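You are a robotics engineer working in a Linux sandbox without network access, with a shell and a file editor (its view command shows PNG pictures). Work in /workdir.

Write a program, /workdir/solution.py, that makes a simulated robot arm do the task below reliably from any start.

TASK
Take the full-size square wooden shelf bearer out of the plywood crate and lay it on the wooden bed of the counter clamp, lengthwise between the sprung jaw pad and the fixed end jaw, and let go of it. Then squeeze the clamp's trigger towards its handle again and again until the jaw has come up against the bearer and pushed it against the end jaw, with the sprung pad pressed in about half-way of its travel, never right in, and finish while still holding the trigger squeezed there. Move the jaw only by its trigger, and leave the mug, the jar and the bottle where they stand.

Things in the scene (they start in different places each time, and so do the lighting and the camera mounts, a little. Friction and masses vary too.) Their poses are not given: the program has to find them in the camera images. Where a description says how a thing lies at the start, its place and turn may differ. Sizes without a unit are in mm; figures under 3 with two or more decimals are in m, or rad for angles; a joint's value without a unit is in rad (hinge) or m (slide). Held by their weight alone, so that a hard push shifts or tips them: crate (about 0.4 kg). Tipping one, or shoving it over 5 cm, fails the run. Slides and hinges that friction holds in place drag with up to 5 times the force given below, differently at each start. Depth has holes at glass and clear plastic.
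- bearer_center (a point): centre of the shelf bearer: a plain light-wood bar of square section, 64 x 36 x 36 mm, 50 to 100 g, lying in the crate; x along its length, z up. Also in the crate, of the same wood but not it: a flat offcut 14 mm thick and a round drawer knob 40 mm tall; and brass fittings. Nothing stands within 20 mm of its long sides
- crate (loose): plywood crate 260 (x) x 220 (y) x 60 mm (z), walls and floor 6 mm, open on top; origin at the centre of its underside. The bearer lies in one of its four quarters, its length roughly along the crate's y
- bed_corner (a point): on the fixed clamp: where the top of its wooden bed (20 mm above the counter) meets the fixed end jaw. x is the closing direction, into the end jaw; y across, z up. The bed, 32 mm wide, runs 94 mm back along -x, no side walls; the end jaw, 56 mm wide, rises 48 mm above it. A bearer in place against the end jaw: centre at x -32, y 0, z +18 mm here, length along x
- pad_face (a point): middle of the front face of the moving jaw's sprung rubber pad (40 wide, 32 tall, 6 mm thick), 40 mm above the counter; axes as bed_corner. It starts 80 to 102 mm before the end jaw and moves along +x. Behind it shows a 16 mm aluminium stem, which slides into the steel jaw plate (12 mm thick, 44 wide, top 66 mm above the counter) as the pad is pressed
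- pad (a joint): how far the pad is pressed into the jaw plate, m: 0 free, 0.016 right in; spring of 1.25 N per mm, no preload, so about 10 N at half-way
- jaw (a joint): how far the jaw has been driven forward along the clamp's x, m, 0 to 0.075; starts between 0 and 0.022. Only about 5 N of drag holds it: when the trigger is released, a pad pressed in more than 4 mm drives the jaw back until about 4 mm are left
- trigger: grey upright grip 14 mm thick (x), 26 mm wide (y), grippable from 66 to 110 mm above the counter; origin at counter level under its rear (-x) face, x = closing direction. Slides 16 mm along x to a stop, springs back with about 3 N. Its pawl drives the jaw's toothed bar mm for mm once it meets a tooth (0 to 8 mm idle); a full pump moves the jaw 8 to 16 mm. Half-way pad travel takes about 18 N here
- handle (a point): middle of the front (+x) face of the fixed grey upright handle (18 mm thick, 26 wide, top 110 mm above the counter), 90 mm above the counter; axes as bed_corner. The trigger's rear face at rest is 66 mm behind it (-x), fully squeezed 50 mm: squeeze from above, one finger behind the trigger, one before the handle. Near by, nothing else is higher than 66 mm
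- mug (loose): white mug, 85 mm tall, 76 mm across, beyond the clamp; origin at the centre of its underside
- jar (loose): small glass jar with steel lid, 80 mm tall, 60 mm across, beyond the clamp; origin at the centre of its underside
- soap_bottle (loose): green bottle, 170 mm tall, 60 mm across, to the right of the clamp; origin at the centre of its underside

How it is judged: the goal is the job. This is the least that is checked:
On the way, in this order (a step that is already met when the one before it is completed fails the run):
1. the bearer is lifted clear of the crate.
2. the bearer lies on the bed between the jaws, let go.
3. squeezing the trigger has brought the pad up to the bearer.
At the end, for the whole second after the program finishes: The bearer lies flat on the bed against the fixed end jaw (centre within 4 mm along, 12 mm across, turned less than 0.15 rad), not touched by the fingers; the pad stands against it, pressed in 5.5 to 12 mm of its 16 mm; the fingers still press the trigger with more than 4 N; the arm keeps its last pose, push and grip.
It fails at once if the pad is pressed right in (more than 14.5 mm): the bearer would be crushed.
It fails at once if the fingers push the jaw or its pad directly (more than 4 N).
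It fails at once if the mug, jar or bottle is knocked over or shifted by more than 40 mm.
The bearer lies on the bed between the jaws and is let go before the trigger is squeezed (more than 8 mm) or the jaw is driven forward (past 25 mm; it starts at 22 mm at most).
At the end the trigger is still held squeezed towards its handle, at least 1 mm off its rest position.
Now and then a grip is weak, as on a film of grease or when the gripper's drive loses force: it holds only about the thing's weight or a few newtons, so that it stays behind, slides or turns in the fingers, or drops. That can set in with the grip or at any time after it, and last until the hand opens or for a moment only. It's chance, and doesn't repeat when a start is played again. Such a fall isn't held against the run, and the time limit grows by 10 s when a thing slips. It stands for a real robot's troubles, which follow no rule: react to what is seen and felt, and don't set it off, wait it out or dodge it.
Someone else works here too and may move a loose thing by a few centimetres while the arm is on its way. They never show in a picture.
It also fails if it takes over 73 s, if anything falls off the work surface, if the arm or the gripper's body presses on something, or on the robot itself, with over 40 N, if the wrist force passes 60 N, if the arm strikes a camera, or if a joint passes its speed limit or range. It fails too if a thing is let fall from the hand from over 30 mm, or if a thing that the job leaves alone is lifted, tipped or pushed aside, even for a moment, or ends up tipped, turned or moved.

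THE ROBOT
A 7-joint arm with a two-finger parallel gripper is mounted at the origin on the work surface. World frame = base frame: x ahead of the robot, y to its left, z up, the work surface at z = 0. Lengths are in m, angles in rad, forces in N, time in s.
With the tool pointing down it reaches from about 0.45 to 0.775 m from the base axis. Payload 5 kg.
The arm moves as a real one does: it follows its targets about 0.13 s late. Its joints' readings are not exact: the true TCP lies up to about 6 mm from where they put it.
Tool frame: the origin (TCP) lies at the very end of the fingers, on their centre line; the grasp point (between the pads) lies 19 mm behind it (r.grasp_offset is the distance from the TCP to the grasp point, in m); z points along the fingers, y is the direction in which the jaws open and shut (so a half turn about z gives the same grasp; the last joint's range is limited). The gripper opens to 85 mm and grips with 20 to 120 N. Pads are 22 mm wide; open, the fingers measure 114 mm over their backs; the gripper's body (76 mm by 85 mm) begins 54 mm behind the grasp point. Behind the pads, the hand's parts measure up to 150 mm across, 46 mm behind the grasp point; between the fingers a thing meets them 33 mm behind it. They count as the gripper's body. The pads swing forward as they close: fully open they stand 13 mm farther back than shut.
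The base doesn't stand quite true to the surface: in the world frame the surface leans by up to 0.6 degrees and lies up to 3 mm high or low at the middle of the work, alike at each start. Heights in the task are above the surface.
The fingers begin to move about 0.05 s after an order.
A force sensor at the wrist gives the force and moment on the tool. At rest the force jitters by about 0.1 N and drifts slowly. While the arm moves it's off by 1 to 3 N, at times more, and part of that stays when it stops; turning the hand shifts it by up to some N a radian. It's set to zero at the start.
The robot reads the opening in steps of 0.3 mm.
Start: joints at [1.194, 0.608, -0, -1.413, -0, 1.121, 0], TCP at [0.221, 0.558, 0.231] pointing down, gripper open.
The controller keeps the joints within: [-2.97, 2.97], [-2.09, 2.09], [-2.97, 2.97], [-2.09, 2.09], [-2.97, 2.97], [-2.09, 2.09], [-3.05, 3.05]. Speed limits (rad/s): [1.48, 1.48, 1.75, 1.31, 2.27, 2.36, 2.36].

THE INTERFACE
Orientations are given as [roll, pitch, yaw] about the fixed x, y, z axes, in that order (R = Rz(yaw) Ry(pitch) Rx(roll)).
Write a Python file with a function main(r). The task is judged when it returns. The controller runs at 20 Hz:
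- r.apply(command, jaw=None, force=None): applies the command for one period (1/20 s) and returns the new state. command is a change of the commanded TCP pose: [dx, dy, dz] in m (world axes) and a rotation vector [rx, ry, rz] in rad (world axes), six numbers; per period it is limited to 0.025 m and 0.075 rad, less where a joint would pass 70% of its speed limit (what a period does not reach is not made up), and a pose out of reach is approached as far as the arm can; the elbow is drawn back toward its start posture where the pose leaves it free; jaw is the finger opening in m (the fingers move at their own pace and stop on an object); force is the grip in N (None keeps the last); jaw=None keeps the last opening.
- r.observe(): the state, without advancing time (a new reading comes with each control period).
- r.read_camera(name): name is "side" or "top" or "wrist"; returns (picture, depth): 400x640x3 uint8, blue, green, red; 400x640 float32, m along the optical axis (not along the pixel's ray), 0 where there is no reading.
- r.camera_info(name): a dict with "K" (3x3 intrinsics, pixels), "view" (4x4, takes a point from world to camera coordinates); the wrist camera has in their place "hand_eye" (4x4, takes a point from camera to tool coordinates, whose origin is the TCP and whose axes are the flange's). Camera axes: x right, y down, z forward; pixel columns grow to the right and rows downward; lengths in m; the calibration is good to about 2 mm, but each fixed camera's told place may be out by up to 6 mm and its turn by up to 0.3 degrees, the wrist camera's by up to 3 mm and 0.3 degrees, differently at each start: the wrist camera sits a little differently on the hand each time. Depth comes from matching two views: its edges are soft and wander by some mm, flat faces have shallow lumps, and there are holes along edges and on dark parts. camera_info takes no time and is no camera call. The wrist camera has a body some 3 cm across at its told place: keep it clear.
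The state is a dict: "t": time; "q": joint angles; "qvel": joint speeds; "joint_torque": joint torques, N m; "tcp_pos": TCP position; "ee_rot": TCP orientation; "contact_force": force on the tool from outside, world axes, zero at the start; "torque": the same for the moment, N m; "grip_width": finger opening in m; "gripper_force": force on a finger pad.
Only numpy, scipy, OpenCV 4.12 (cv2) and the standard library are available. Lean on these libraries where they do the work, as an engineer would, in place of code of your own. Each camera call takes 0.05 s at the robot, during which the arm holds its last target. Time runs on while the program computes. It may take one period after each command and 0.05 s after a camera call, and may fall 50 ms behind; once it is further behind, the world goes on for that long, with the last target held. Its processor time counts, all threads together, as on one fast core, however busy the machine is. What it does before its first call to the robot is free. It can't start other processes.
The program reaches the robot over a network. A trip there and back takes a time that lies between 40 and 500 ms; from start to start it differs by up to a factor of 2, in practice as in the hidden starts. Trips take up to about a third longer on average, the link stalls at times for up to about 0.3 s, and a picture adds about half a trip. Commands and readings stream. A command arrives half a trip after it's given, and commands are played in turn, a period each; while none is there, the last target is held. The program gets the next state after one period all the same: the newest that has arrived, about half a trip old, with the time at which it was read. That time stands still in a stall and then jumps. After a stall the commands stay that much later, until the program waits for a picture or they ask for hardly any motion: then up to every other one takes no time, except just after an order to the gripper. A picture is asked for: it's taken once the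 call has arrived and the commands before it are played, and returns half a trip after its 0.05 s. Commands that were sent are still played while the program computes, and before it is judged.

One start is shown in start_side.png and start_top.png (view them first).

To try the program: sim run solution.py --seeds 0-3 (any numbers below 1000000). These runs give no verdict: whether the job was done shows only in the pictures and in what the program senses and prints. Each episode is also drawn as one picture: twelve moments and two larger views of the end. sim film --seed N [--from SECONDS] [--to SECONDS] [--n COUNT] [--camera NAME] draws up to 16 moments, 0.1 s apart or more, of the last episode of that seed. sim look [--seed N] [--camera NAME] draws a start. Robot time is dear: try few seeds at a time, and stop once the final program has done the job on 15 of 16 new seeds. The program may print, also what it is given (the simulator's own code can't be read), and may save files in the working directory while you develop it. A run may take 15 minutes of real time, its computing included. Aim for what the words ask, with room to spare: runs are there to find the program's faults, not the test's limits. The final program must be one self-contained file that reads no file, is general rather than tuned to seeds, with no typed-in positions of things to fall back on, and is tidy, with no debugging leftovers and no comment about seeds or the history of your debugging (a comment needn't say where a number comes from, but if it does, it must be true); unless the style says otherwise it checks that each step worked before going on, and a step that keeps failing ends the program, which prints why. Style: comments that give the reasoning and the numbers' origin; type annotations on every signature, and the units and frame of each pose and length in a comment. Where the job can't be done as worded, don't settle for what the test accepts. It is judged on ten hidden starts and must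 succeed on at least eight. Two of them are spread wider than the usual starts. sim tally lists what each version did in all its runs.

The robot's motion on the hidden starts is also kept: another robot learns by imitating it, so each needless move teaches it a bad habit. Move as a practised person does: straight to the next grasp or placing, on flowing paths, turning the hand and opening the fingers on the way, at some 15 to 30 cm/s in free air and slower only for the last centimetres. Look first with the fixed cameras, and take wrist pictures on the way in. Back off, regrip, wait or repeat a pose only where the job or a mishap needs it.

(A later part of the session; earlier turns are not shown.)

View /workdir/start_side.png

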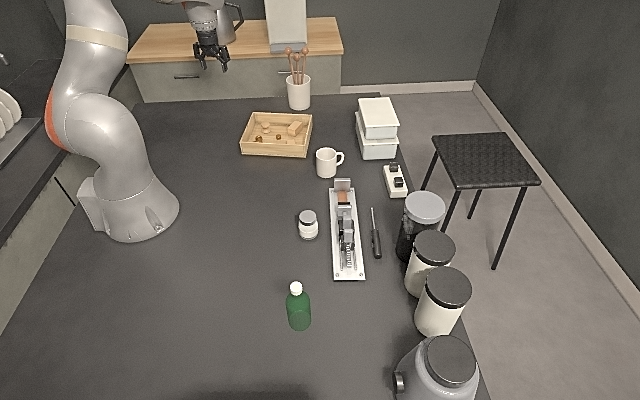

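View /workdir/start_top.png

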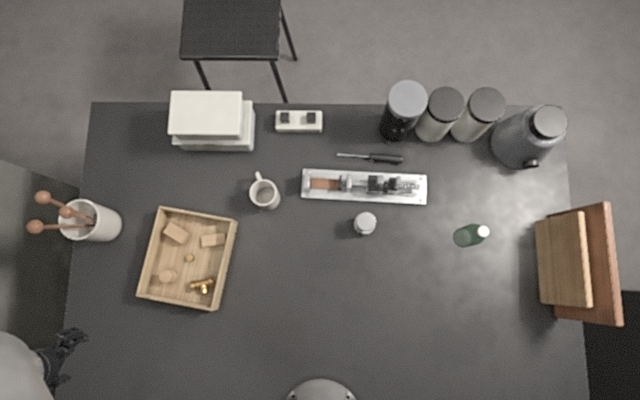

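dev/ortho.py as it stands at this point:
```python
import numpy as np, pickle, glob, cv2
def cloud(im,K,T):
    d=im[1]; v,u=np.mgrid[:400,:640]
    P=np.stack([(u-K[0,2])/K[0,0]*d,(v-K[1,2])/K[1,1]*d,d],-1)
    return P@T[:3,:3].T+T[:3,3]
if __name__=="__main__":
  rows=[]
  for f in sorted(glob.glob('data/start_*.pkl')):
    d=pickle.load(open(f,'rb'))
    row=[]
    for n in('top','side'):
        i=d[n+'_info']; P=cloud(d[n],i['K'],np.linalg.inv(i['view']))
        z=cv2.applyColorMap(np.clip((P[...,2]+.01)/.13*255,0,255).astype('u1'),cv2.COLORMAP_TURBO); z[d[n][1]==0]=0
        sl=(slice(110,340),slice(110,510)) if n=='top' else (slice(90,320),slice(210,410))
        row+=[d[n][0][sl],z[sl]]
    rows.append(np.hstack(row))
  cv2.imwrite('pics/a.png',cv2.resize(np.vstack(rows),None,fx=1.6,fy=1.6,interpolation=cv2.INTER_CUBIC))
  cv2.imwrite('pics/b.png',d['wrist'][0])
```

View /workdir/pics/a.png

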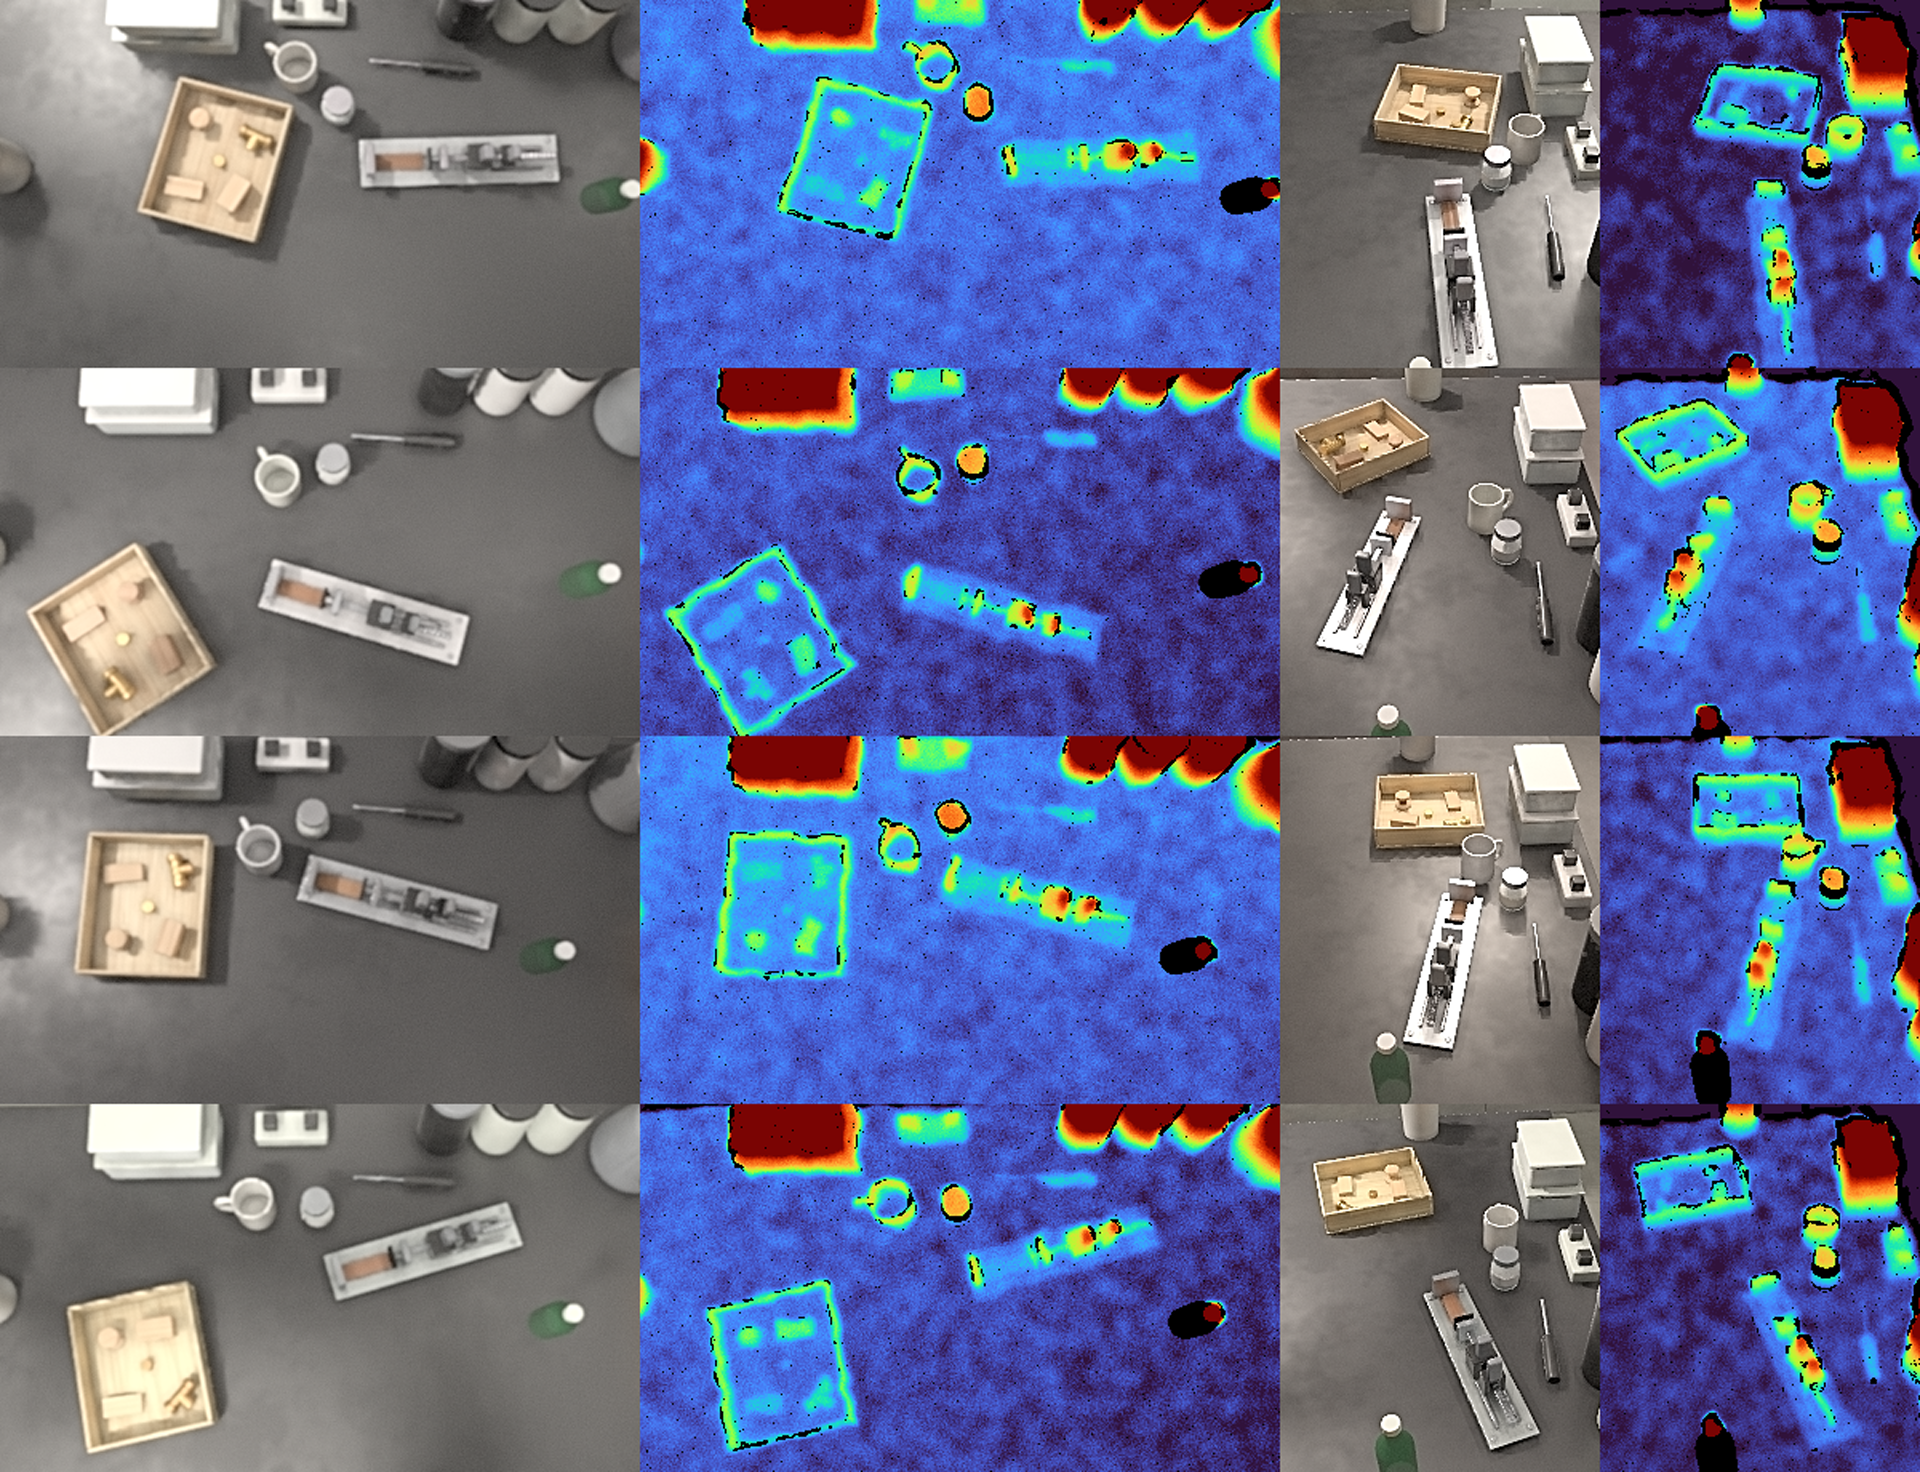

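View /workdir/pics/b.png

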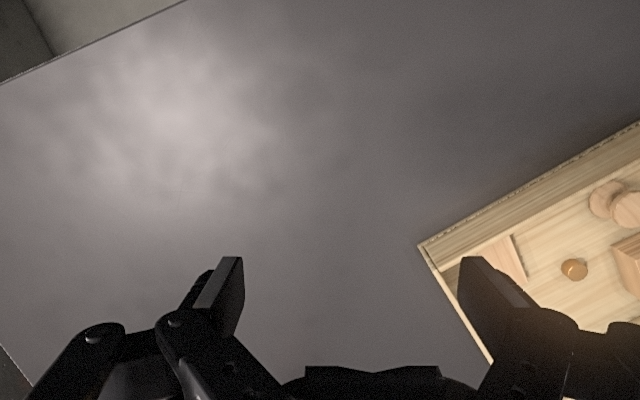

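```bash
cd /workdir; cat > dev/o2.py <<'E'
import numpy as np, pickle, glob, cv2,sys
sys.path.insert(0,'dev')
from ortho import cloud
from scipy import ndimage as ni
rows=[]
for f in sorted(glob.glob('data/start_*.pkl')):
    d=pickle.load(open(f,'rb'))
    i=d['top_info']; P=cloud(d['top'],i['K'],np.linalg.inv(i['view'])); ok=d['top'][1]>0
    m=ok&(abs(P[...,2])<.02)&(P[...,0]>.25)&(P[...,0]<.8)&(abs(P[...,1])<.5)
    A=np.c_[P[m][:,:2],np.ones(m.sum())];z=P[m][:,2];w=np.ones(len(z),bool)
    for k in range(5):
        c=np.linalg.lstsq(A[w],z[w],rcond=None)[0]; w=abs(z-A@c)<.005
    print(c,np.std((z-A@c)[w]))
    H=P[...,2]-P[...,:2]@c[:2]-c[2]
    u=((.6-P[...,1])/.002).astype(int); v=((.85-P[...,0])/.002).astype(int); ok&=(u>=0)&(u<500)&(v>=0)&(v<280)
    o=np.argsort(H[ok]); hm=np.full((280,500),np.nan); hm[v[ok][o],u[ok][o]]=H[ok][o]; cm=np.zeros((280,500,3),'u1'); cm[v[ok][o],u[ok][o]]=d['top'][0][ok][o]
    ix=ni.distance_transform_edt(np.isnan(hm),return_distances=False,return_indices=True); hm=hm[tuple(ix)];cm=cm[tuple(ix)]
    rows.append(np.hstack([cm,cv2.applyColorMap(np.clip((hm+.01)/.13*255,0,255).astype('u1'),cv2.COLORMAP_TURBO)]))
cv2.imwrite('pics/a.png',cv2.resize(np.vstack(rows[:3]),None,fx=2,fy=2,interpolation=cv2.INTER_CUBIC))
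E
python3 dev/o2.py
```

View /workdir/pics/a.png

```text
[0.00927531 0.0009489  0.00254578] 0.002488988704651467
[ 0.00474123  0.00617706 -0.00289184] 0.0024951943168489703
[0.01142556 0.00504214 0.00063433] 0.0024917220286648223
[ 0.00622402  0.00933466 -0.00307966] 0.0025054652160621123
```

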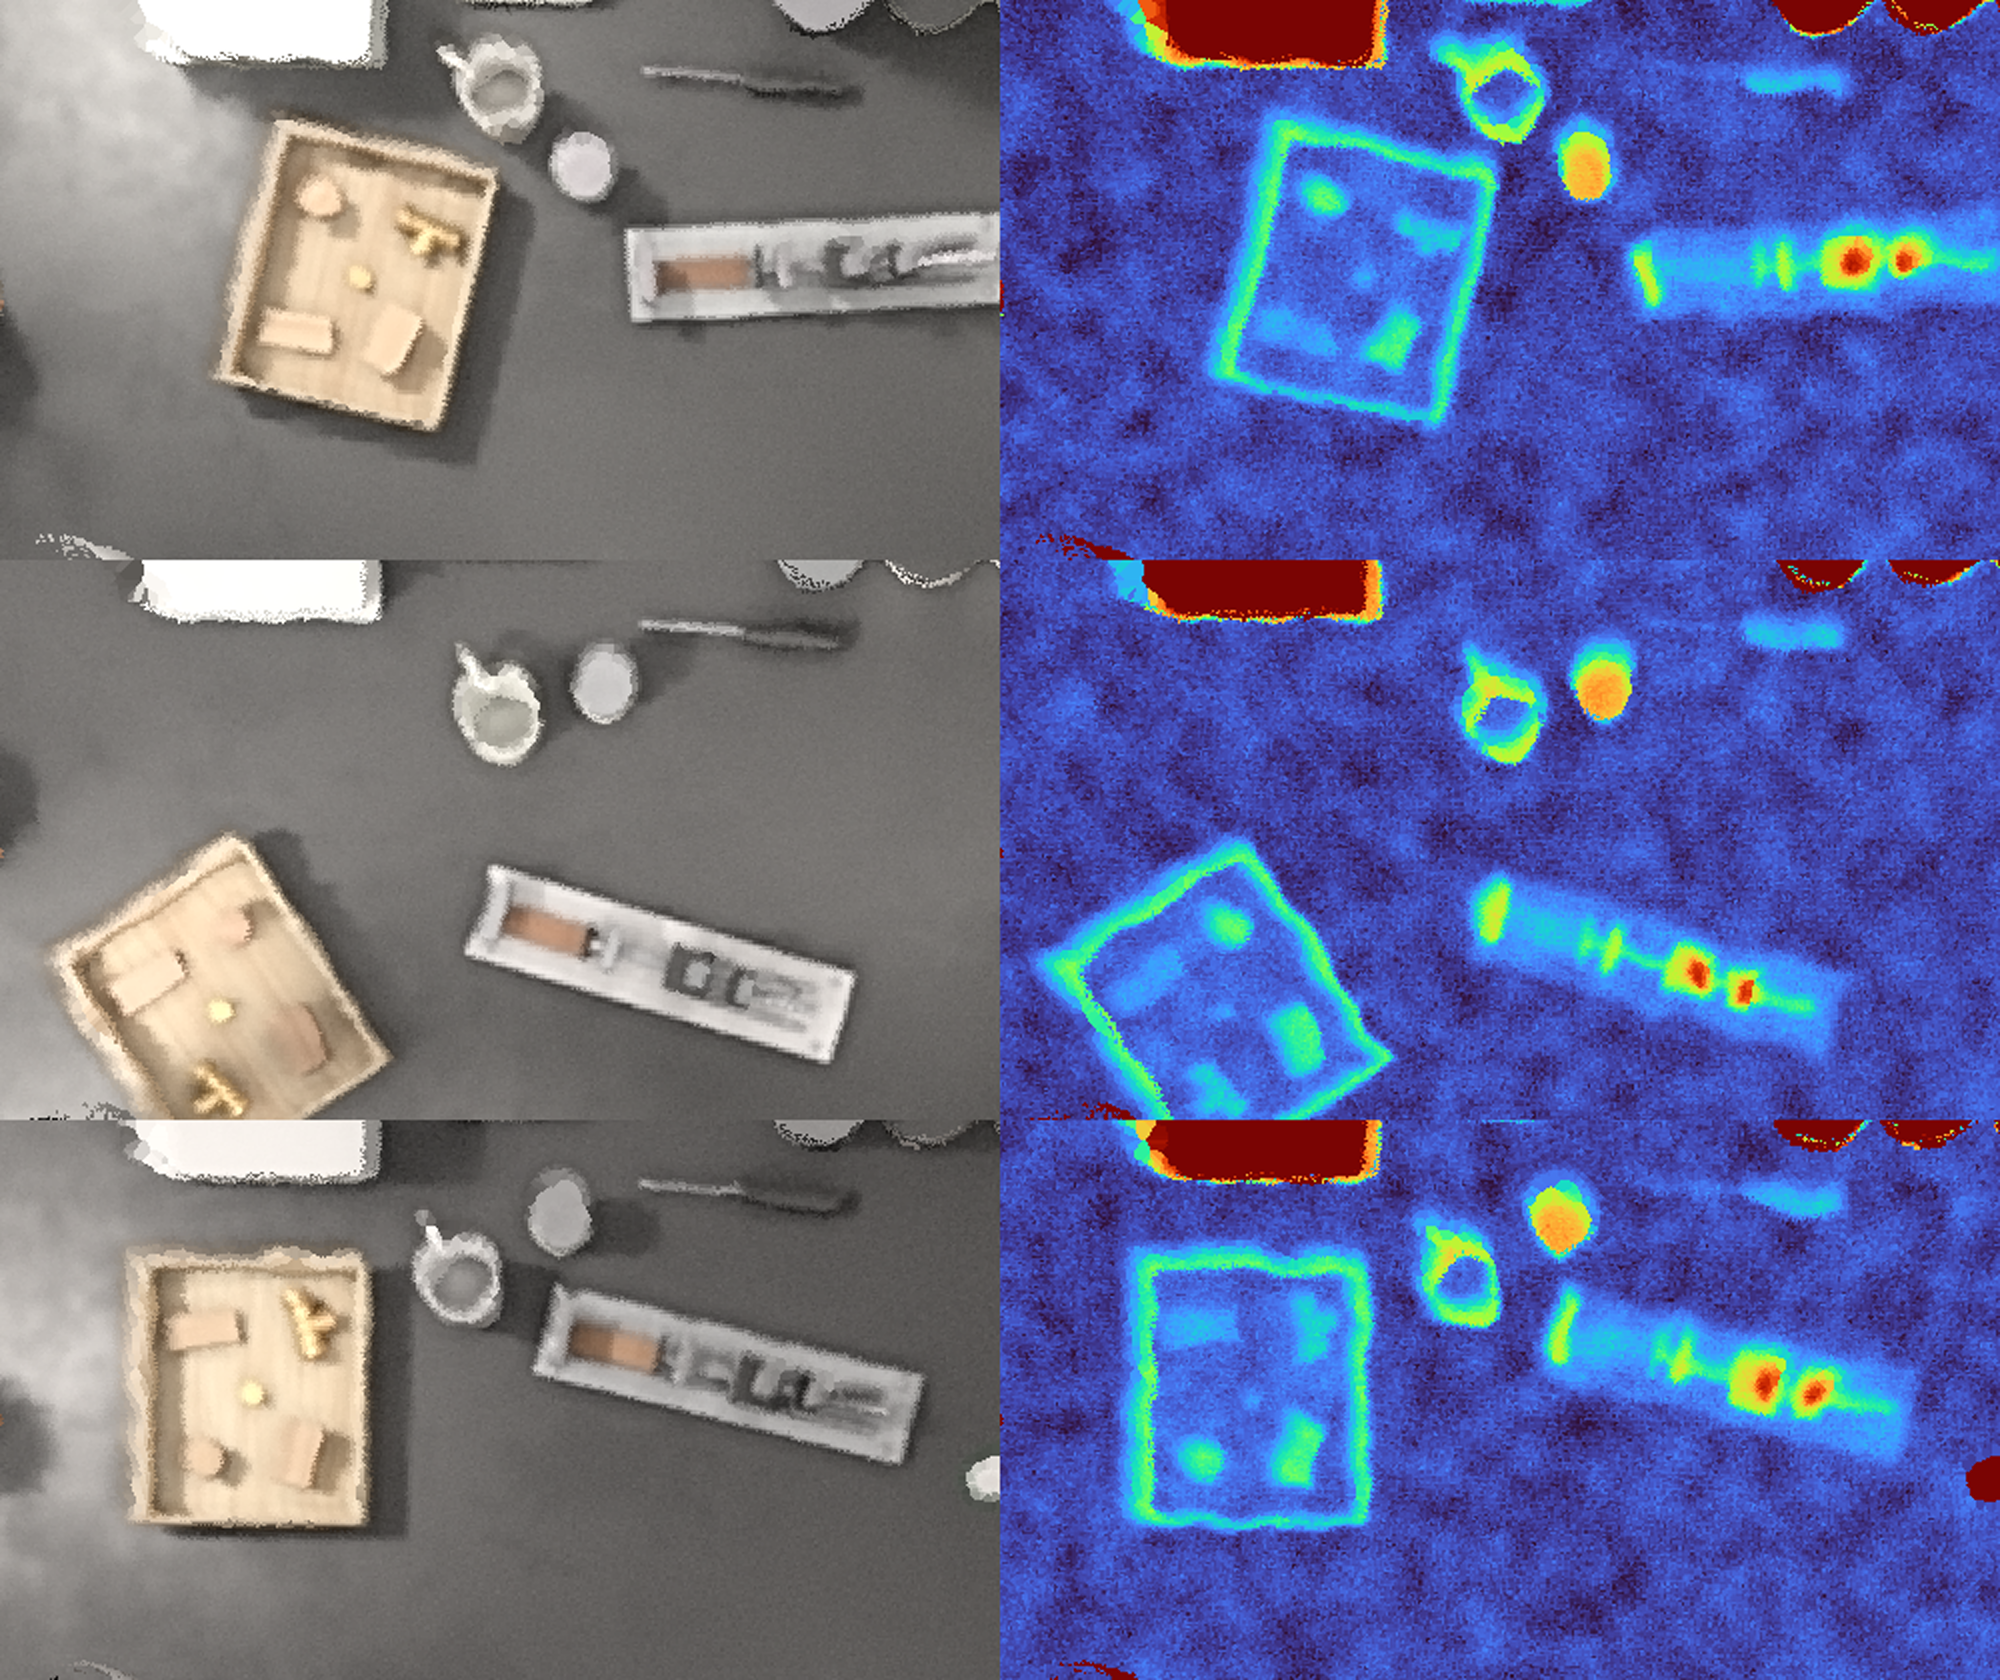

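```bash
cd /workdir; cat > dev/lib.py <<'E'
import numpy as np, cv2, pickle, time
from scipy import ndimage
from scipy.spatial.transform import Rotation
DT=.05
def cloud(d,K,T):
    v,u=np.mgrid[:400,:640].astype('f4')
    P=np.stack([(u-K[0,2])/K[0,0]*d,(v-K[1,2])/K[1,1]*d,d],-1).astype('f4')
    return P@T[:3,:3].T.astype('f4')+T[:3,3].astype('f4')
CELL=.004
def hmap(img,d,info):
    P=cloud(d,info['K'],np.linalg.inv(info['view'])); ok=d>0
    m=ok&(abs(P[...,2])<.02)&(P[...,0]>.25)&(P[...,0]<.8)&(abs(P[...,1])<.5)
    Q=P[m][::7];A=np.c_[Q[:,:2],np.ones(len(Q))];z=Q[:,2];w=np.ones(len(z),bool)
    for k in range(5):
        c=np.linalg.lstsq(A[w],z[w],rcond=None)[0]; w=abs(z-A@c)<.005
    H=P[...,2]-P[...,:2]@c[:2]-c[2]
    i=np.rint((P[...,0]-.15)/CELL).astype(int); j=np.rint((P[...,1]+.65)/CELL).astype(int); ok&=(i>=0)&(i<190)&(j>=0)&(j<330)
    k=i[ok]*330+j[ok]; n=np.bincount(k,minlength=190*330)
    hsv=cv2.cvtColor(img,cv2.COLOR_BGR2HSV); wood=(hsv[...,0]>5)&(hsv[...,0]<28)&(hsv[...,1]>35)
    out=[(np.bincount(k,x[ok],190*330)/np.maximum(n,1)).reshape(190,330).astype('f4') for x in (H,wood)]
    ix=tuple(ndimage.distance_transform_edt(n.reshape(190,330)==0,return_distances=False,return_indices=True))
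    return out[0][ix],out[1][ix],c
def match(h,boxes,foot,yaws):
    R=int(np.hypot(max(abs(foot[0]),abs(foot[1])),foot[2])/CELL)+1
    hp=cv2.copyMakeBorder(h,R,R,R,R,cv2.BORDER_CONSTANT,value=0)
    a,b=np.mgrid[-R:R+1,-R:R+1]*CELL; best=(9,)
    for y in yaws:
        x_=a*np.cos(y)+b*np.sin(y); y_=-a*np.sin(y)+b*np.cos(y)
        t=np.zeros(a.shape,'f4')
        for x0,x1,w,z in boxes: t[(x_>=x0)&(x_<=x1)&(abs(y_)<=w)]=z
        t=cv2.GaussianBlur(t,(0,0),1.2); m=((x_>=foot[0])&(x_<=foot[1])&(abs(y_)<=foot[2])).astype('f4')
        e=(cv2.matchTemplate(hp*hp,m,cv2.TM_CCORR)-2*cv2.matchTemplate(hp,t*m,cv2.TM_CCORR)+(t*t*m).sum())/m.sum()
        i,j=np.unravel_index(e.argmin(),e.shape)
        if e[i,j]<best[0]: best=(e[i,j],.15+i*CELL,-.65+j*CELL,y)
    return best
CL=[(-.36,.025,.047,.01),(-.094,0,.016,.02),(0,.014,.028,.066),(-.33,-.12,.008,.04),(-.135,-.12,.022,.06),(-.23,-.18,.022,.066),(-.214,-.196,.013,.11),(-.262,-.248,.013,.11)]
CL=[(a+.17,b+.17,c,d) for a,b,c,d in CL]
def coarse(img,d,info):
    h,w,c=hmap(img,d,info)
    e=match(h,CL,(-.2,.2,.055),np.radians(np.arange(40,141,3)))
    cl=np.array([e[1]+.17*np.cos(e[3]),e[2]+.17*np.sin(e[3]),e[3]])
    b=match(np.where(w>.5,h,-.02).astype('f4'),[(-1,1,1,.006),(-.032,.032,.018,.042)],(-.04,.04,.032),np.radians(np.arange(0,180,10)))
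    return cl,np.array(b[1:]),e[0]**.5,b[0]**.5
def down(yaw): return Rotation.from_euler('xyz',[np.pi,0,yaw])
class Arm:
    def __init__(s,r):
        s.r=r; s.s=r.observe(); s.p=s.s['tcp_pos'].copy(); s.yaw=s.s['ee_rot'][2]; s.log=[]; s.pics=[]; s.jaw=.085
    def step(s,p,yaw,jaw=None,force=None):
        if jaw is not None: s.jaw=jaw
        s.s=s.r.apply([*(p-s.p),0,0,yaw-s.yaw],jaw=jaw,force=force); s.p=np.array(p,float); s.yaw=yaw
        s.log.append(dict(s.s,cp=s.p.copy(),cy=yaw,cj=s.jaw))
    def go(s,p,yaw,v=.2,jaw=None):
        p=np.array(p);p0=s.p.copy();y0=s.yaw
        n=int(max(np.linalg.norm(p-p0)/v,abs(yaw-y0)/.7,.4)/DT)+1
        for k in range(1,n+1):
            f=.5-.5*np.cos(np.pi*k/n); s.step(p0+(p-p0)*f,y0+(yaw-y0)*f,jaw)
    def wait(s,n,jaw=None,force=None):
        for k in range(n): s.step(s.p,s.yaw,jaw,force)
    def pic(s,tag,cam='wrist'):
        im=s.r.read_camera(cam); s.s=s.r.observe()
        s.pics.append(dict(tag=tag,img=im[0],d=im[1],s=s.s,info=s.r.camera_info(cam),cp=s.p.copy(),cam=cam)); return s.pics[-1]
    def save(s,name):
        pickle.dump(dict(log=s.log,pics=s.pics),open('/workdir/data/%s.pkl'%name,'wb'))
E
cat > dev/t1.py <<'E'
import sys,glob;sys.path.insert(0,'dev')
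from lib import *
for f in sorted(glob.glob('data/start_*.pkl')):
    d=pickle.load(open(f,'rb'));t=time.time();print(coarse(*d['top'],d['top_info']),time.time()-t)
E
python3 dev/t1.py
cat dev/lib.py - > dev/e1.py <<'E'
def main(r):
    a=Arm(r); p=a.pic('top','top'); cl,b,_,_=coarse(p['img'],p['d'],p['info']); print(cl,b)
    y=b[2]; 
    a.go([b[0],b[1],.16],y); a.wait(6); a.pic('b16')
    a.go([b[0],b[1],.10],y); a.wait(6); a.pic('b10')
    ex=np.array([np.cos(cl[2]),np.sin(cl[2]),0]); o=np.array([cl[0],cl[1],0]); Z=np.array([0,0,1])
    a.go([b[0],b[1],.17],y)
    a.go(o-.035*ex+.17*Z,cl[2]); a.wait(6); a.pic('bed17')
    a.go(o-.035*ex+.12*Z,cl[2]); a.wait(6); a.pic('bed12')
    a.go(o-.1*ex+.17*Z,cl[2]-np.pi/2); a.wait(6); a.pic('mid17')
    a.go(o-.229*ex+.17*Z,cl[2]-np.pi/2); a.wait(6); a.pic('h17')
    a.go(o-.229*ex+.125*Z,cl[2]-np.pi/2); a.wait(6); a.pic('h12')
    a.go(o-.3*ex+.2*Z,cl[2]-np.pi/2); a.wait(6); a.pic('h20')
    a.save('e1_%d'%(cl[0]*1000))
E
sim run dev/e1.py --seeds 0-1; ls data
cat > dev/show.py <<'E'
import sys;sys.path.insert(0,'dev')
from lib import *
def T_of(p):
    if p['cam']!='wrist': return np.linalg.inv(p['info']['view'])
    T=np.eye(4);T[:3,:3]=Rotation.from_euler('xyz',p['s']['ee_rot']).as_matrix();T[:3,3]=p['s']['tcp_pos'];return T@p['info']['hand_eye']
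if __name__=='__main__':
  d=pickle.load(open(sys.argv[1],'rb'));rows=[]
  for p in d['pics']:
    if p['cam']!='wrist' or (len(sys.argv)>2 and p['tag'] not in sys.argv[2:]):continue
    P=cloud(p['d'],p['info']['K'],T_of(p)); print(p['tag'],p['s']['t'],p['s']['tcp_pos']-p['cp'])
    z=cv2.applyColorMap(np.clip((P[...,2]+.01)/.13*255,0,255).astype('u1'),cv2.COLORMAP_TURBO); z[p['d']==0]=0
    rows.append(np.hstack([p['img'],z]))
  if len(rows)>3:
    if len(rows)%2: rows.append(rows[0]*0)
    rows=[np.hstack(rows[i:i+2]) for i in range(0,len(rows),2)]
  cv2.imwrite('pics/a.png',np.vstack(rows))
E
python3 dev/show.py $(ls data/e1_*|head -1)
```

View /workdir/pics/a.png

```text
(array([ 0.5741414 , -0.05241411,  1.6406095 ]), array([0.51      , 0.206     , 2.61799388]), np.float32(0.009868156), np.float32(0.0062145917)) 0.19859766960144043
(array([0.49570319, 0.10057181, 1.27409035]), array([0.37      , 0.302     , 0.34906585]), np.float32(0.008885849), np.float32(0.0049916483)) 0.16645383834838867
(array([0.63912672, 0.03495027, 1.32645023]), array([0.518    , 0.302    , 2.7925268]), np.float32(0.011727655), np.float32(0.0056806095)) 0.16825246810913086
(array([5.79141650e-01, 1.41448831e-03, 1.85004901e+00]), array([0.478     , 0.346     , 1.57079633]), np.float32(0.009460989), np.float32(0.005326265)) 0.1692640781402588
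seed 0: ran (13.72 s, 0.13 s of it while the program computed)
  peaks (forces smoothed over 0.04 s; joint_speed as a share of its limit): {'wrist_N': 2.75, 'joint_speed': 0.69}
  printed:
    [0.49570319 0.10057181 1.27409035] [0.37       0.302      0.34906585]
seed 1: ran (14.51 s, 0.12 s of it while the program computed)
  peaks (forces smoothed over 0.04 s; joint_speed as a share of its limit): {'wrist_N': 2.61, 'joint_speed': 0.53}
  printed:
    [5.79141650e-01 1.41448831e-03 1.85004901e+00] [0.478      0.346      1.57079633]
seed 0 drawn, picture: /workdir/pics/film_6_0.png
seed 1 drawn, picture: /workdir/pics/film_6_1.png
2 run
e1_495.pkl
e1_579.pkl
start_213367613.pkl
start_213367644.pkl
start_213367878.pkl
start_213367944.pkl
b16 2.3167 [-5.78184158e-06  4.59750668e-06 -4.29999211e-07]
b10 3.275 [ 9.39999430e-07 -1.00571625e-05  1.07644796e-05]
bed17 5.575 [-5.09104228e-05  8.80222512e-05 -1.86475861e-06]
bed12 6.5333 [-5.33113896e-05  1.00877553e-04  7.73380752e-06]
mid17 9.2833 [-5.08212936e-05  9.96639181e-05 -1.74034775e-06]
h17 10.4 [-4.12374676e-05  1.14484240e-04  2.06233404e-06]
h12 11.3417 [-5.53951885e-05  9.85393564e-05  1.29758703e-05]
h20 12.375 [-3.91701123e-05  1.16549562e-04 -2.19814779e-05]
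```

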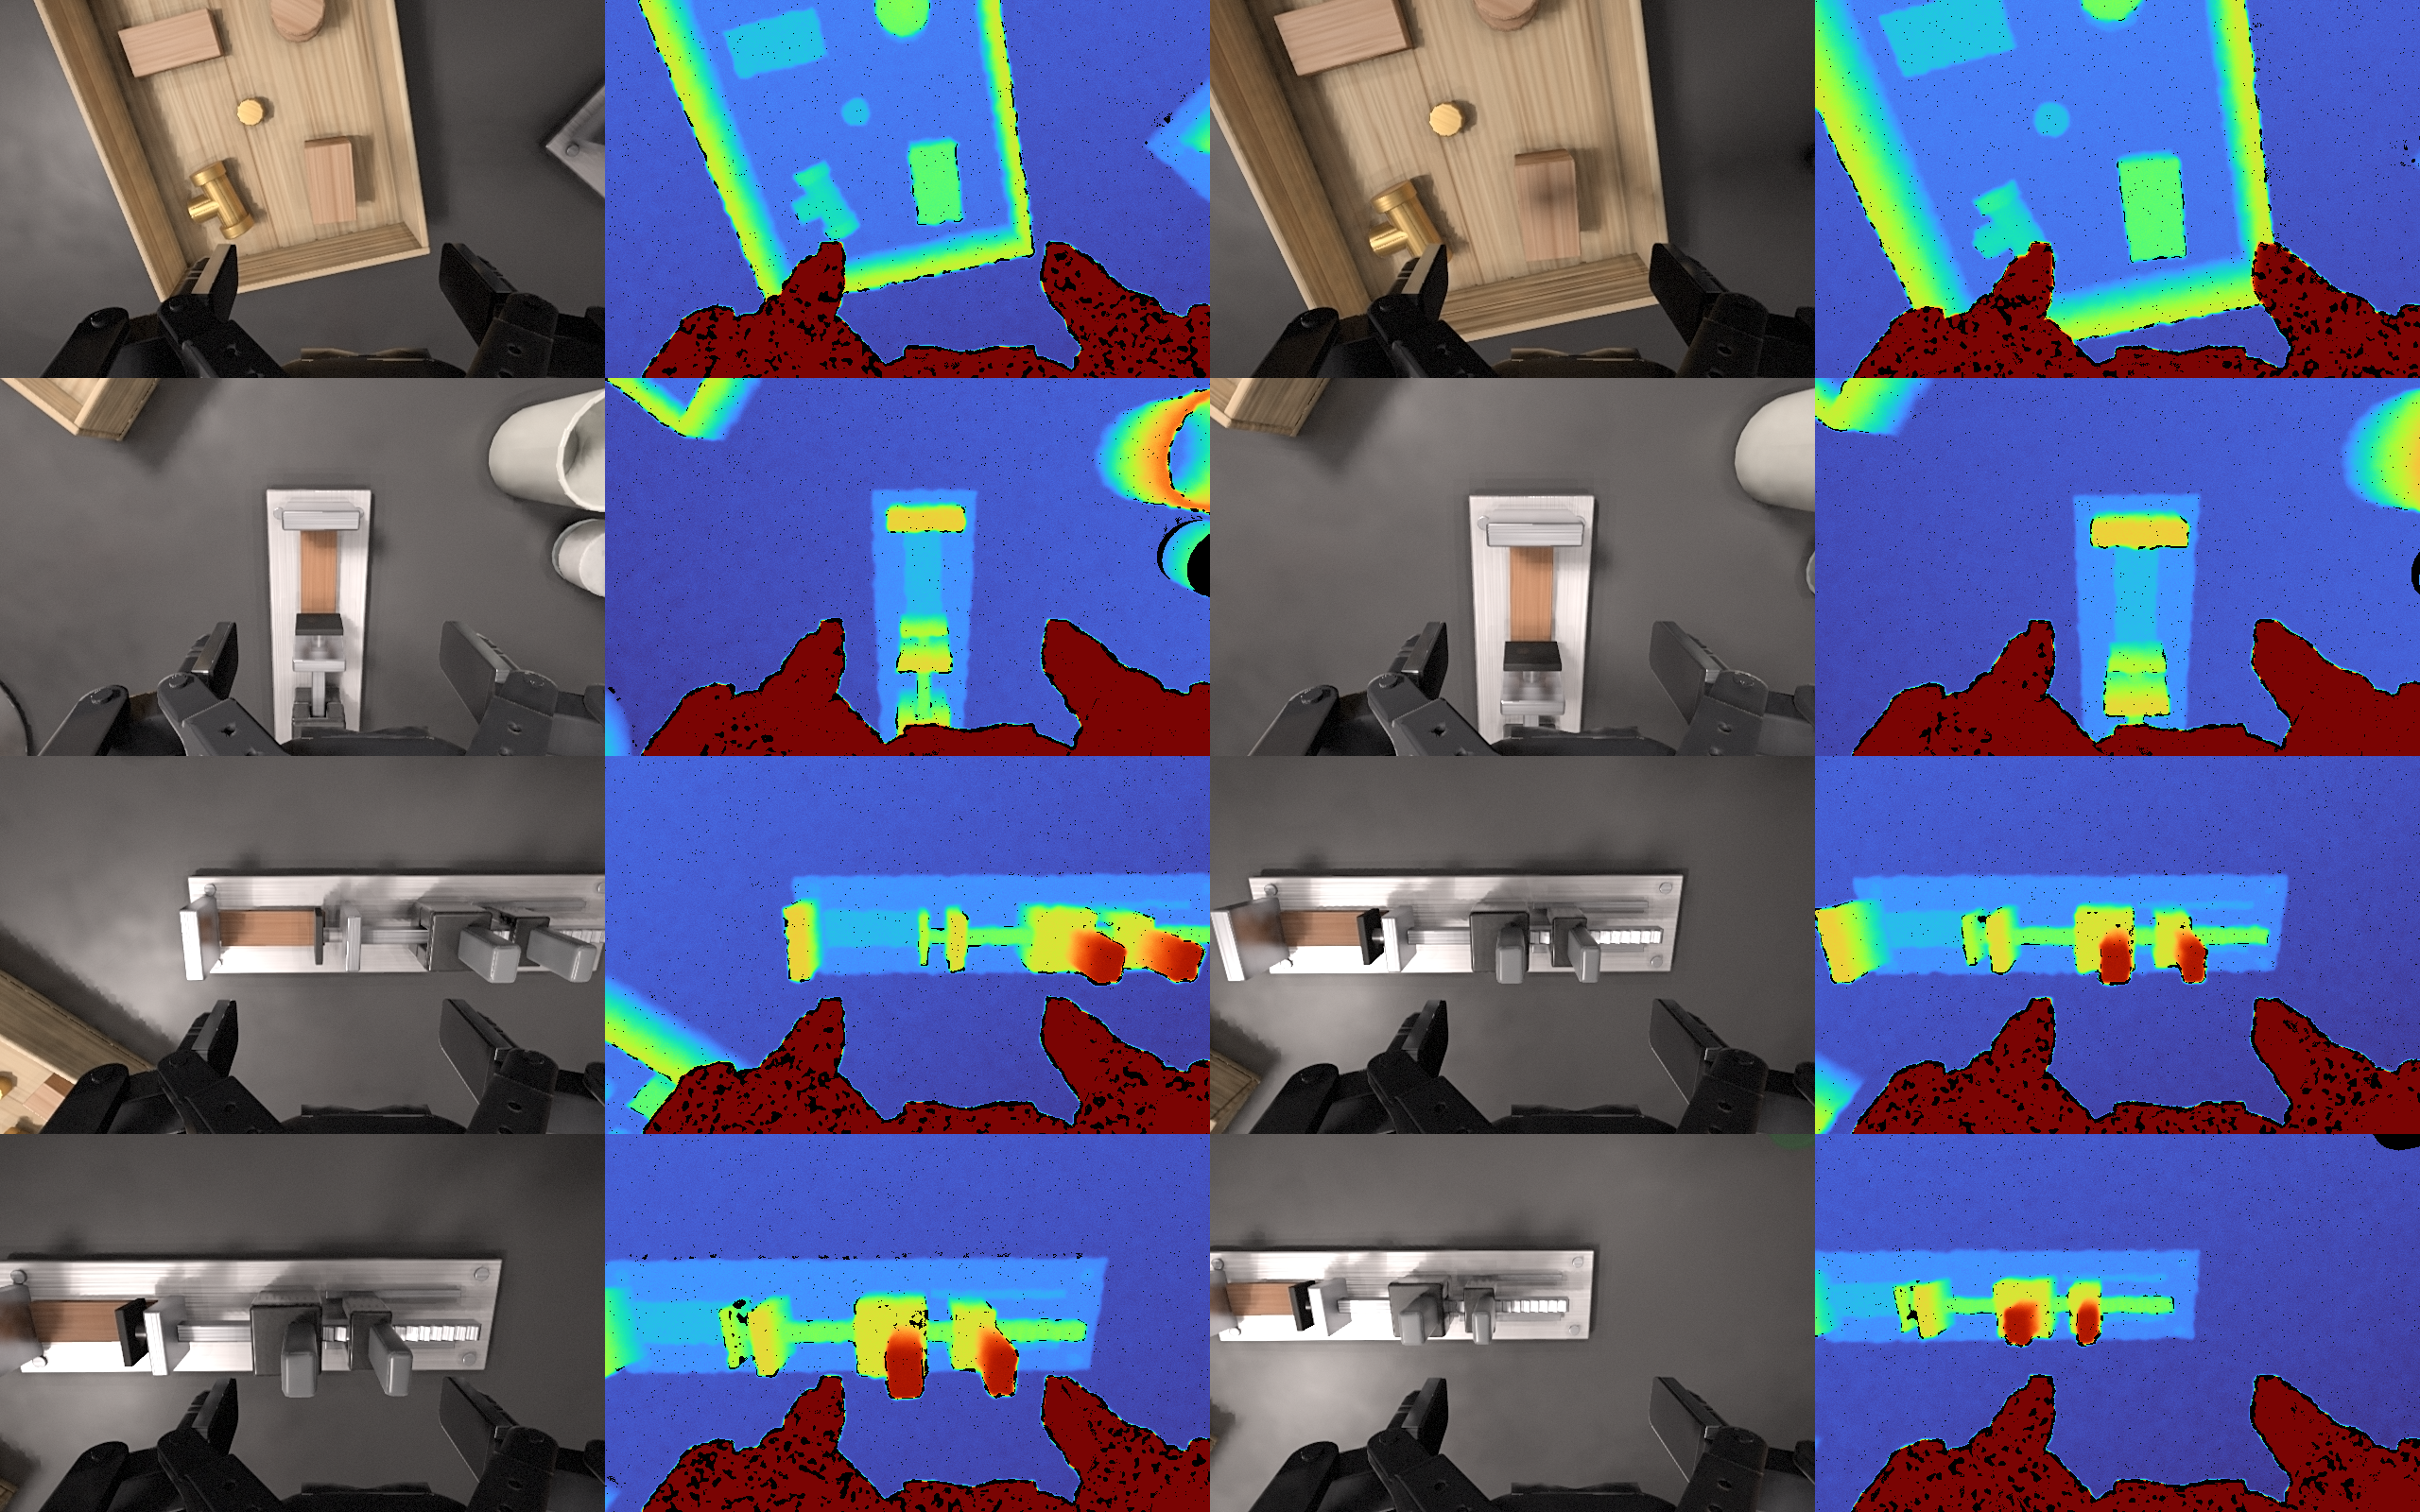

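```bash
cd /workdir; cat > dev/t2.py <<'E'
import sys,glob;sys.path.insert(0,'dev')
from show import *
rows=[]
for f in sorted(glob.glob('data/e1_*')):
  d=pickle.load(open(f,'rb'));p=d['pics'][0];cl,b,_,_=coarse(p['img'],p['d'],p['info'])
  for p in d['pics'][3:]:
    P=cloud(p['d'],p['info']['K'],T_of(p));ok=p['d']>0
    Q=P[ok&(abs(P[...,2])<.012)][::11];A=np.c_[Q[:,:2],np.ones(len(Q))];z=Q[:,2];w=z<np.median(z)+.002
    for k in range(6):
        c=np.linalg.lstsq(A[w],z[w],rcond=None)[0]; w=abs(z-A@c)<.002
    H=P[...,2]-P[...,:2]@c[:2]-c[2]
    R=np.array([[np.cos(cl[2]),-np.sin(cl[2])],[np.sin(cl[2]),np.cos(cl[2])]]);L=(P[...,:2]-cl[:2])@R
    print(p['tag'],'plane',c.round(4),(c@[cl[0],cl[1],1]).round(4),np.std((z-A@c)[w]).round(4))
    m=ok&(abs(L[...,1])<.05)&(L[...,0]<.05)&(L[...,0]>-.4)&(H<.118)
    for lo,hi in((.052,.059),(.062,.073),(.105,.115)):
        n,lab,st,_=cv2.connectedComponentsWithStats(cv2.morphologyEx((m&(H>lo)&(H<hi)).astype('u1'),cv2.MORPH_OPEN,np.ones((4,4))))
        for k in range(1,n):
            if st[k,4]>100: q=L[lab==k]*1000; print('   z %.1f'%(1000*np.median(H[lab==k])),'x',np.percentile(q[:,0],[2,50,98]).round(1),'y',np.percentile(q[:,1],[2,50,98]).round(1),st[k,4])
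    if p['tag'] in('mid17','h17'):
        im=np.zeros((200,900,3),'u1');im2=im.copy();o=np.argsort(H[m]);l=L[m][o];col=cv2.applyColorMap(np.clip(H[m][o]/.115*255,0,255).astype('u1'),cv2.COLORMAP_TURBO)[:,0]
        for a,cc,c2 in zip(l,col,p['img'][m][o]): cv2.circle(im,(int((a[0]+.4)*2000),int((.05-a[1])*2000)),1,cc.tolist(),-1);cv2.circle(im2,(int((a[0]+.4)*2000),int((.05-a[1])*2000)),1,c2.tolist(),-1)
        rows.append(np.hstack([im,im2]))
cv2.imwrite('pics/a.png',np.vstack(rows))
E
python3 dev/t2.py
```

View /workdir/pics/a.png

```text
bed17 plane [ 0.0096  0.002  -0.0024] 0.0026 0.0007
   z 55.4 x [-107.   -99.2  -96.6] y [-15.8   2.3  18.8] 358
   z 57.0 x [-120.1 -118.5 -117.2] y [-17.3  -3.6  13.2] 181
   z 68.1 x [-12.9  -4.    2.9] y [-24.1   1.8  27.4] 1644
   z 66.0 x [-134.1 -123.  -118. ] y [-18.1   1.9  21. ] 711
bed12 plane [ 0.0098  0.0017 -0.0021] 0.0029 0.0007
   z 55.7 x [-107.6  -98.5  -95.6] y [-16.8   2.4  19.2] 578
   z 56.4 x [-120.2 -118.7 -117.5] y [-17.9  -7.3   4.7] 202
   z 56.9 x [-120.5 -118.9 -117.9] y [ 6.5 14.  22. ] 131
   z 68.2 x [-12.2  -3.3   3.1] y [-23.7   2.4  27.6] 2491
   z 66.1 x [-135.8 -122.5 -117.8] y [-17.8   1.9  21.1] 1104
mid17 plane [ 0.0125  0.0045 -0.0037] 0.0029 0.0007
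   z 55.6 x [-100.9  -97.7  -94.9] y [-14.4   2.4  22.8] 316
   z 68.0 x [-9.4 -4.2  3.4] y [-22.6   2.7  30.2] 1497
   z 64.6 x [-221.3 -197.7 -182.7] y [-18.1  -0.3  26.2] 2620
   z 66.2 x [-129.1 -122.4 -116.9] y [-16.7   2.6  24.4] 804
   z 65.1 x [-265.5 -255.2 -243.7] y [-14.2  -2.4  22.3] 1152
   z 110.5 x [-224.1 -209.9 -202.7] y [-8.2  3.  17.1] 1165
   z 109.7 x [-273.7 -259.9 -234.5] y [-15.5   2.7  16.2] 895
h17 plane [ 0.0119  0.0031 -0.0034] 0.0028 0.0007
   z 54.8 x [-11.   -9.   -7.4] y [-21.3   3.4  30.3] 504
   z 55.5 x [-100.6  -98.4  -94.9] y [-13.6   4.7  22.5] 432
   z 68.0 x [-10.1  -5.8   3.8] y [-20.7   3.9  32.2] 1818
   z 64.6 x [-222.1 -195.6 -184. ] y [-17.9  -5.6  24.5] 1998
   z 66.2 x [-128.8 -124.4 -118. ] y [-16.    3.2  25.8] 969
   z 64.6 x [-265.7 -252.  -244.8] y [-14.2  -0.1  21.7] 1019
   z 110.2 x [-269.7 -262.  -256.6] y [-8.   3.5 17.8] 713
   z 110.5 x [-221.  -212.6 -205. ] y [-7.4  3.3 17.5] 1014
h12 plane [ 0.0119  0.0028 -0.0031] 0.0031 0.0007
   z 55.9 x [-215.1  -98.7  -95. ] y [-71.2   3.5  24.1] 574
   z 54.4 x [-128.8 -128.2 -127.5] y [-0.4  8.1 17.2] 119
   z 64.6 x [-219.7 -194.9 -183.2] y [-19.2  -5.4  24.8] 2869
   z 66.2 x [-128.5 -124.4 -118.3] y [-16.1   1.8  24. ] 1286
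   z 64.6 x [-266.5 -252.7 -244.6] y [-15.   -2.   20.8] 1596
   z 110.6 x [-220.8 -213.  -205.1] y [-8.2  2.8 17.9] 1702
   z 110.2 x [-269.5 -261.3 -255.5] y [-8.2  2.2 17. ] 1176
h20 plane [ 0.0113  0.0025 -0.0033] 0.0025 0.0008
   z 55.4 x [-219.8  -98.9  -95. ] y [-50.3   3.3  24.8] 319
   z 53.8 x [-128.4 -127.3 -126.4] y [-5.5  5.  15.3] 110
   z 64.6 x [-225.1 -208.3 -184.7] y [-17.7  -8.1  24.3] 1359
   z 66.1 x [-128.5 -124.3 -116.9] y [-15.1   3.9  26.3] 794
   z 64.8 x [-268.4 -254.1 -245.7] y [-14.5  -8.5   3.9] 469
   z 110.1 x [-269.  -263.3 -257.8] y [-7.6  2.8 18.1] 545
   z 110.4 x [-220.4 -214.5 -206.2] y [-7.2  3.2 16.6] 767
bed17 plane [ 0.0127 -0.0008 -0.0026] 0.0047 0.0007
   z 55.1 x [-128.5 -120.1 -117.6] y [-15.4   1.1  21. ] 334
   z 67.7 x [-22.8 -14.1  -7.7] y [-23.7   3.7  28.1] 1512
   z 65.5 x [-155.7 -143.8 -139.2] y [-16.1   2.2  22.6] 686
bed12 plane [ 0.0128 -0.0009 -0.0027] 0.0047 0.0007
   z 55.1 x [-129.  -119.3 -116.5] y [-15.1   2.8  21.2] 584
   z 56.3 x [-144.1 -139.7   22.6] y [-17.4  -7.4  13.1] 205
   z 67.8 x [-23.1 -13.4  -6.8] y [-23.7   1.5  27.1] 2493
mid17 plane [ 0.0115 -0.0011 -0.002 ] 0.0047 0.0007
   z 55.1 x [-121.5 -117.6 -115.1] y [-16.    0.9  20.9] 309
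   z 67.7 x [-18.4 -13.2  -5.7] y [-25.5  -0.5  27.5] 1515
   z 65.7 x [-149.  -141.5 -136.1] y [-18.2   1.5  23.4] 923
   z 64.3 x [-228.8 -205.6 -190.2] y [-17.9  -0.4  25. ] 2686
   z 64.7 x [-273.1 -262.4 -251. ] y [-13.3  -2.8  19.9] 1067
   z 109.5 x [-230.1 -217.2 -210.1] y [-7.7  3.1 17.3] 1101
   z 109.5 x [-275.8 -266.  -262.6] y [-6.6  4.6 17.3] 681
h17 plane [ 0.0105 -0.0024 -0.002 ] 0.0041 0.0007
   z 54.8 x [-19.6 -18.1 -16.1] y [-25.   -0.2  26.3] 458
   z 55.2 x [-120.1 -118.4 -115.3] y [-15.4   0.4  23.2] 392
   z 67.6 x [-19.7 -14.6  -4.9] y [-24.2  -0.2  28. ] 1788
   z 64.3 x [-231.1 -204.4 -191.4] y [-17.3  -4.4  24.8] 2223
   z 65.8 x [-147.7 -143.3 -137.7] y [-16.8   2.5  24.5] 862
   z 64.4 x [-274.3 -260.1 -252.4] y [-13.6  -1.2  22.9] 1116
   z 109.7 x [-227.5 -219.8 -213.3] y [-7.5  2.9 17.3] 934
   z 109.7 x [-277.4 -269.1 -263.6] y [-6.8  3.4 17.6] 733
h12 plane [ 0.0105 -0.0026 -0.002 ] 0.0041 0.0007
   z 55.5 x [-120.4 -118.2 -114.5] y [-15.4   2.2  23. ] 625
   z 54.3 x [-19.3 -17.7 -15.4] y [-0.3 15.6 28.8] 359
   z 65.8 x [-147.6 -143.4 -137.6] y [-17.9   1.9  24.2] 1329
   z 64.2 x [-231.8 -204.8 -191.4] y [-18.3  -5.5  24.6] 3376
   z 64.3 x [-273.3 -260.1 -251.5] y [-13.6  -0.5  22.7] 1752
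   z 109.7 x [-227.1 -219.8 -212.8] y [-7.7  2.8 17.3] 1512
   z 109.6 x [-276.3 -267.9 -262.5] y [-7.1  3.2 16.8] 1196
h20 plane [ 0.0098 -0.0031 -0.002 ] 0.0037 0.0007
   z 55.1 x [-286.1 -118.5 -114.3] y [-71.3   4.5  23.6] 344
   z 64.3 x [-231.4 -212.3 -192.3] y [-16.6  -6.5  25.8] 1494
   z 65.5 x [-148.5 -144.2 -137.5] y [-16.3   2.2  24. ] 758
   z 64.6 x [-274.6 -259.  -253.1] y [-11.9  -5.7  18.6] 556
   z 109.5 x [-227.3 -221.4 -214.1] y [-6.3  3.9 17.3] 701
   z 109.6 x [-275.6 -270.4 -264.8] y [-5.6  4.6 17.4] 510
```

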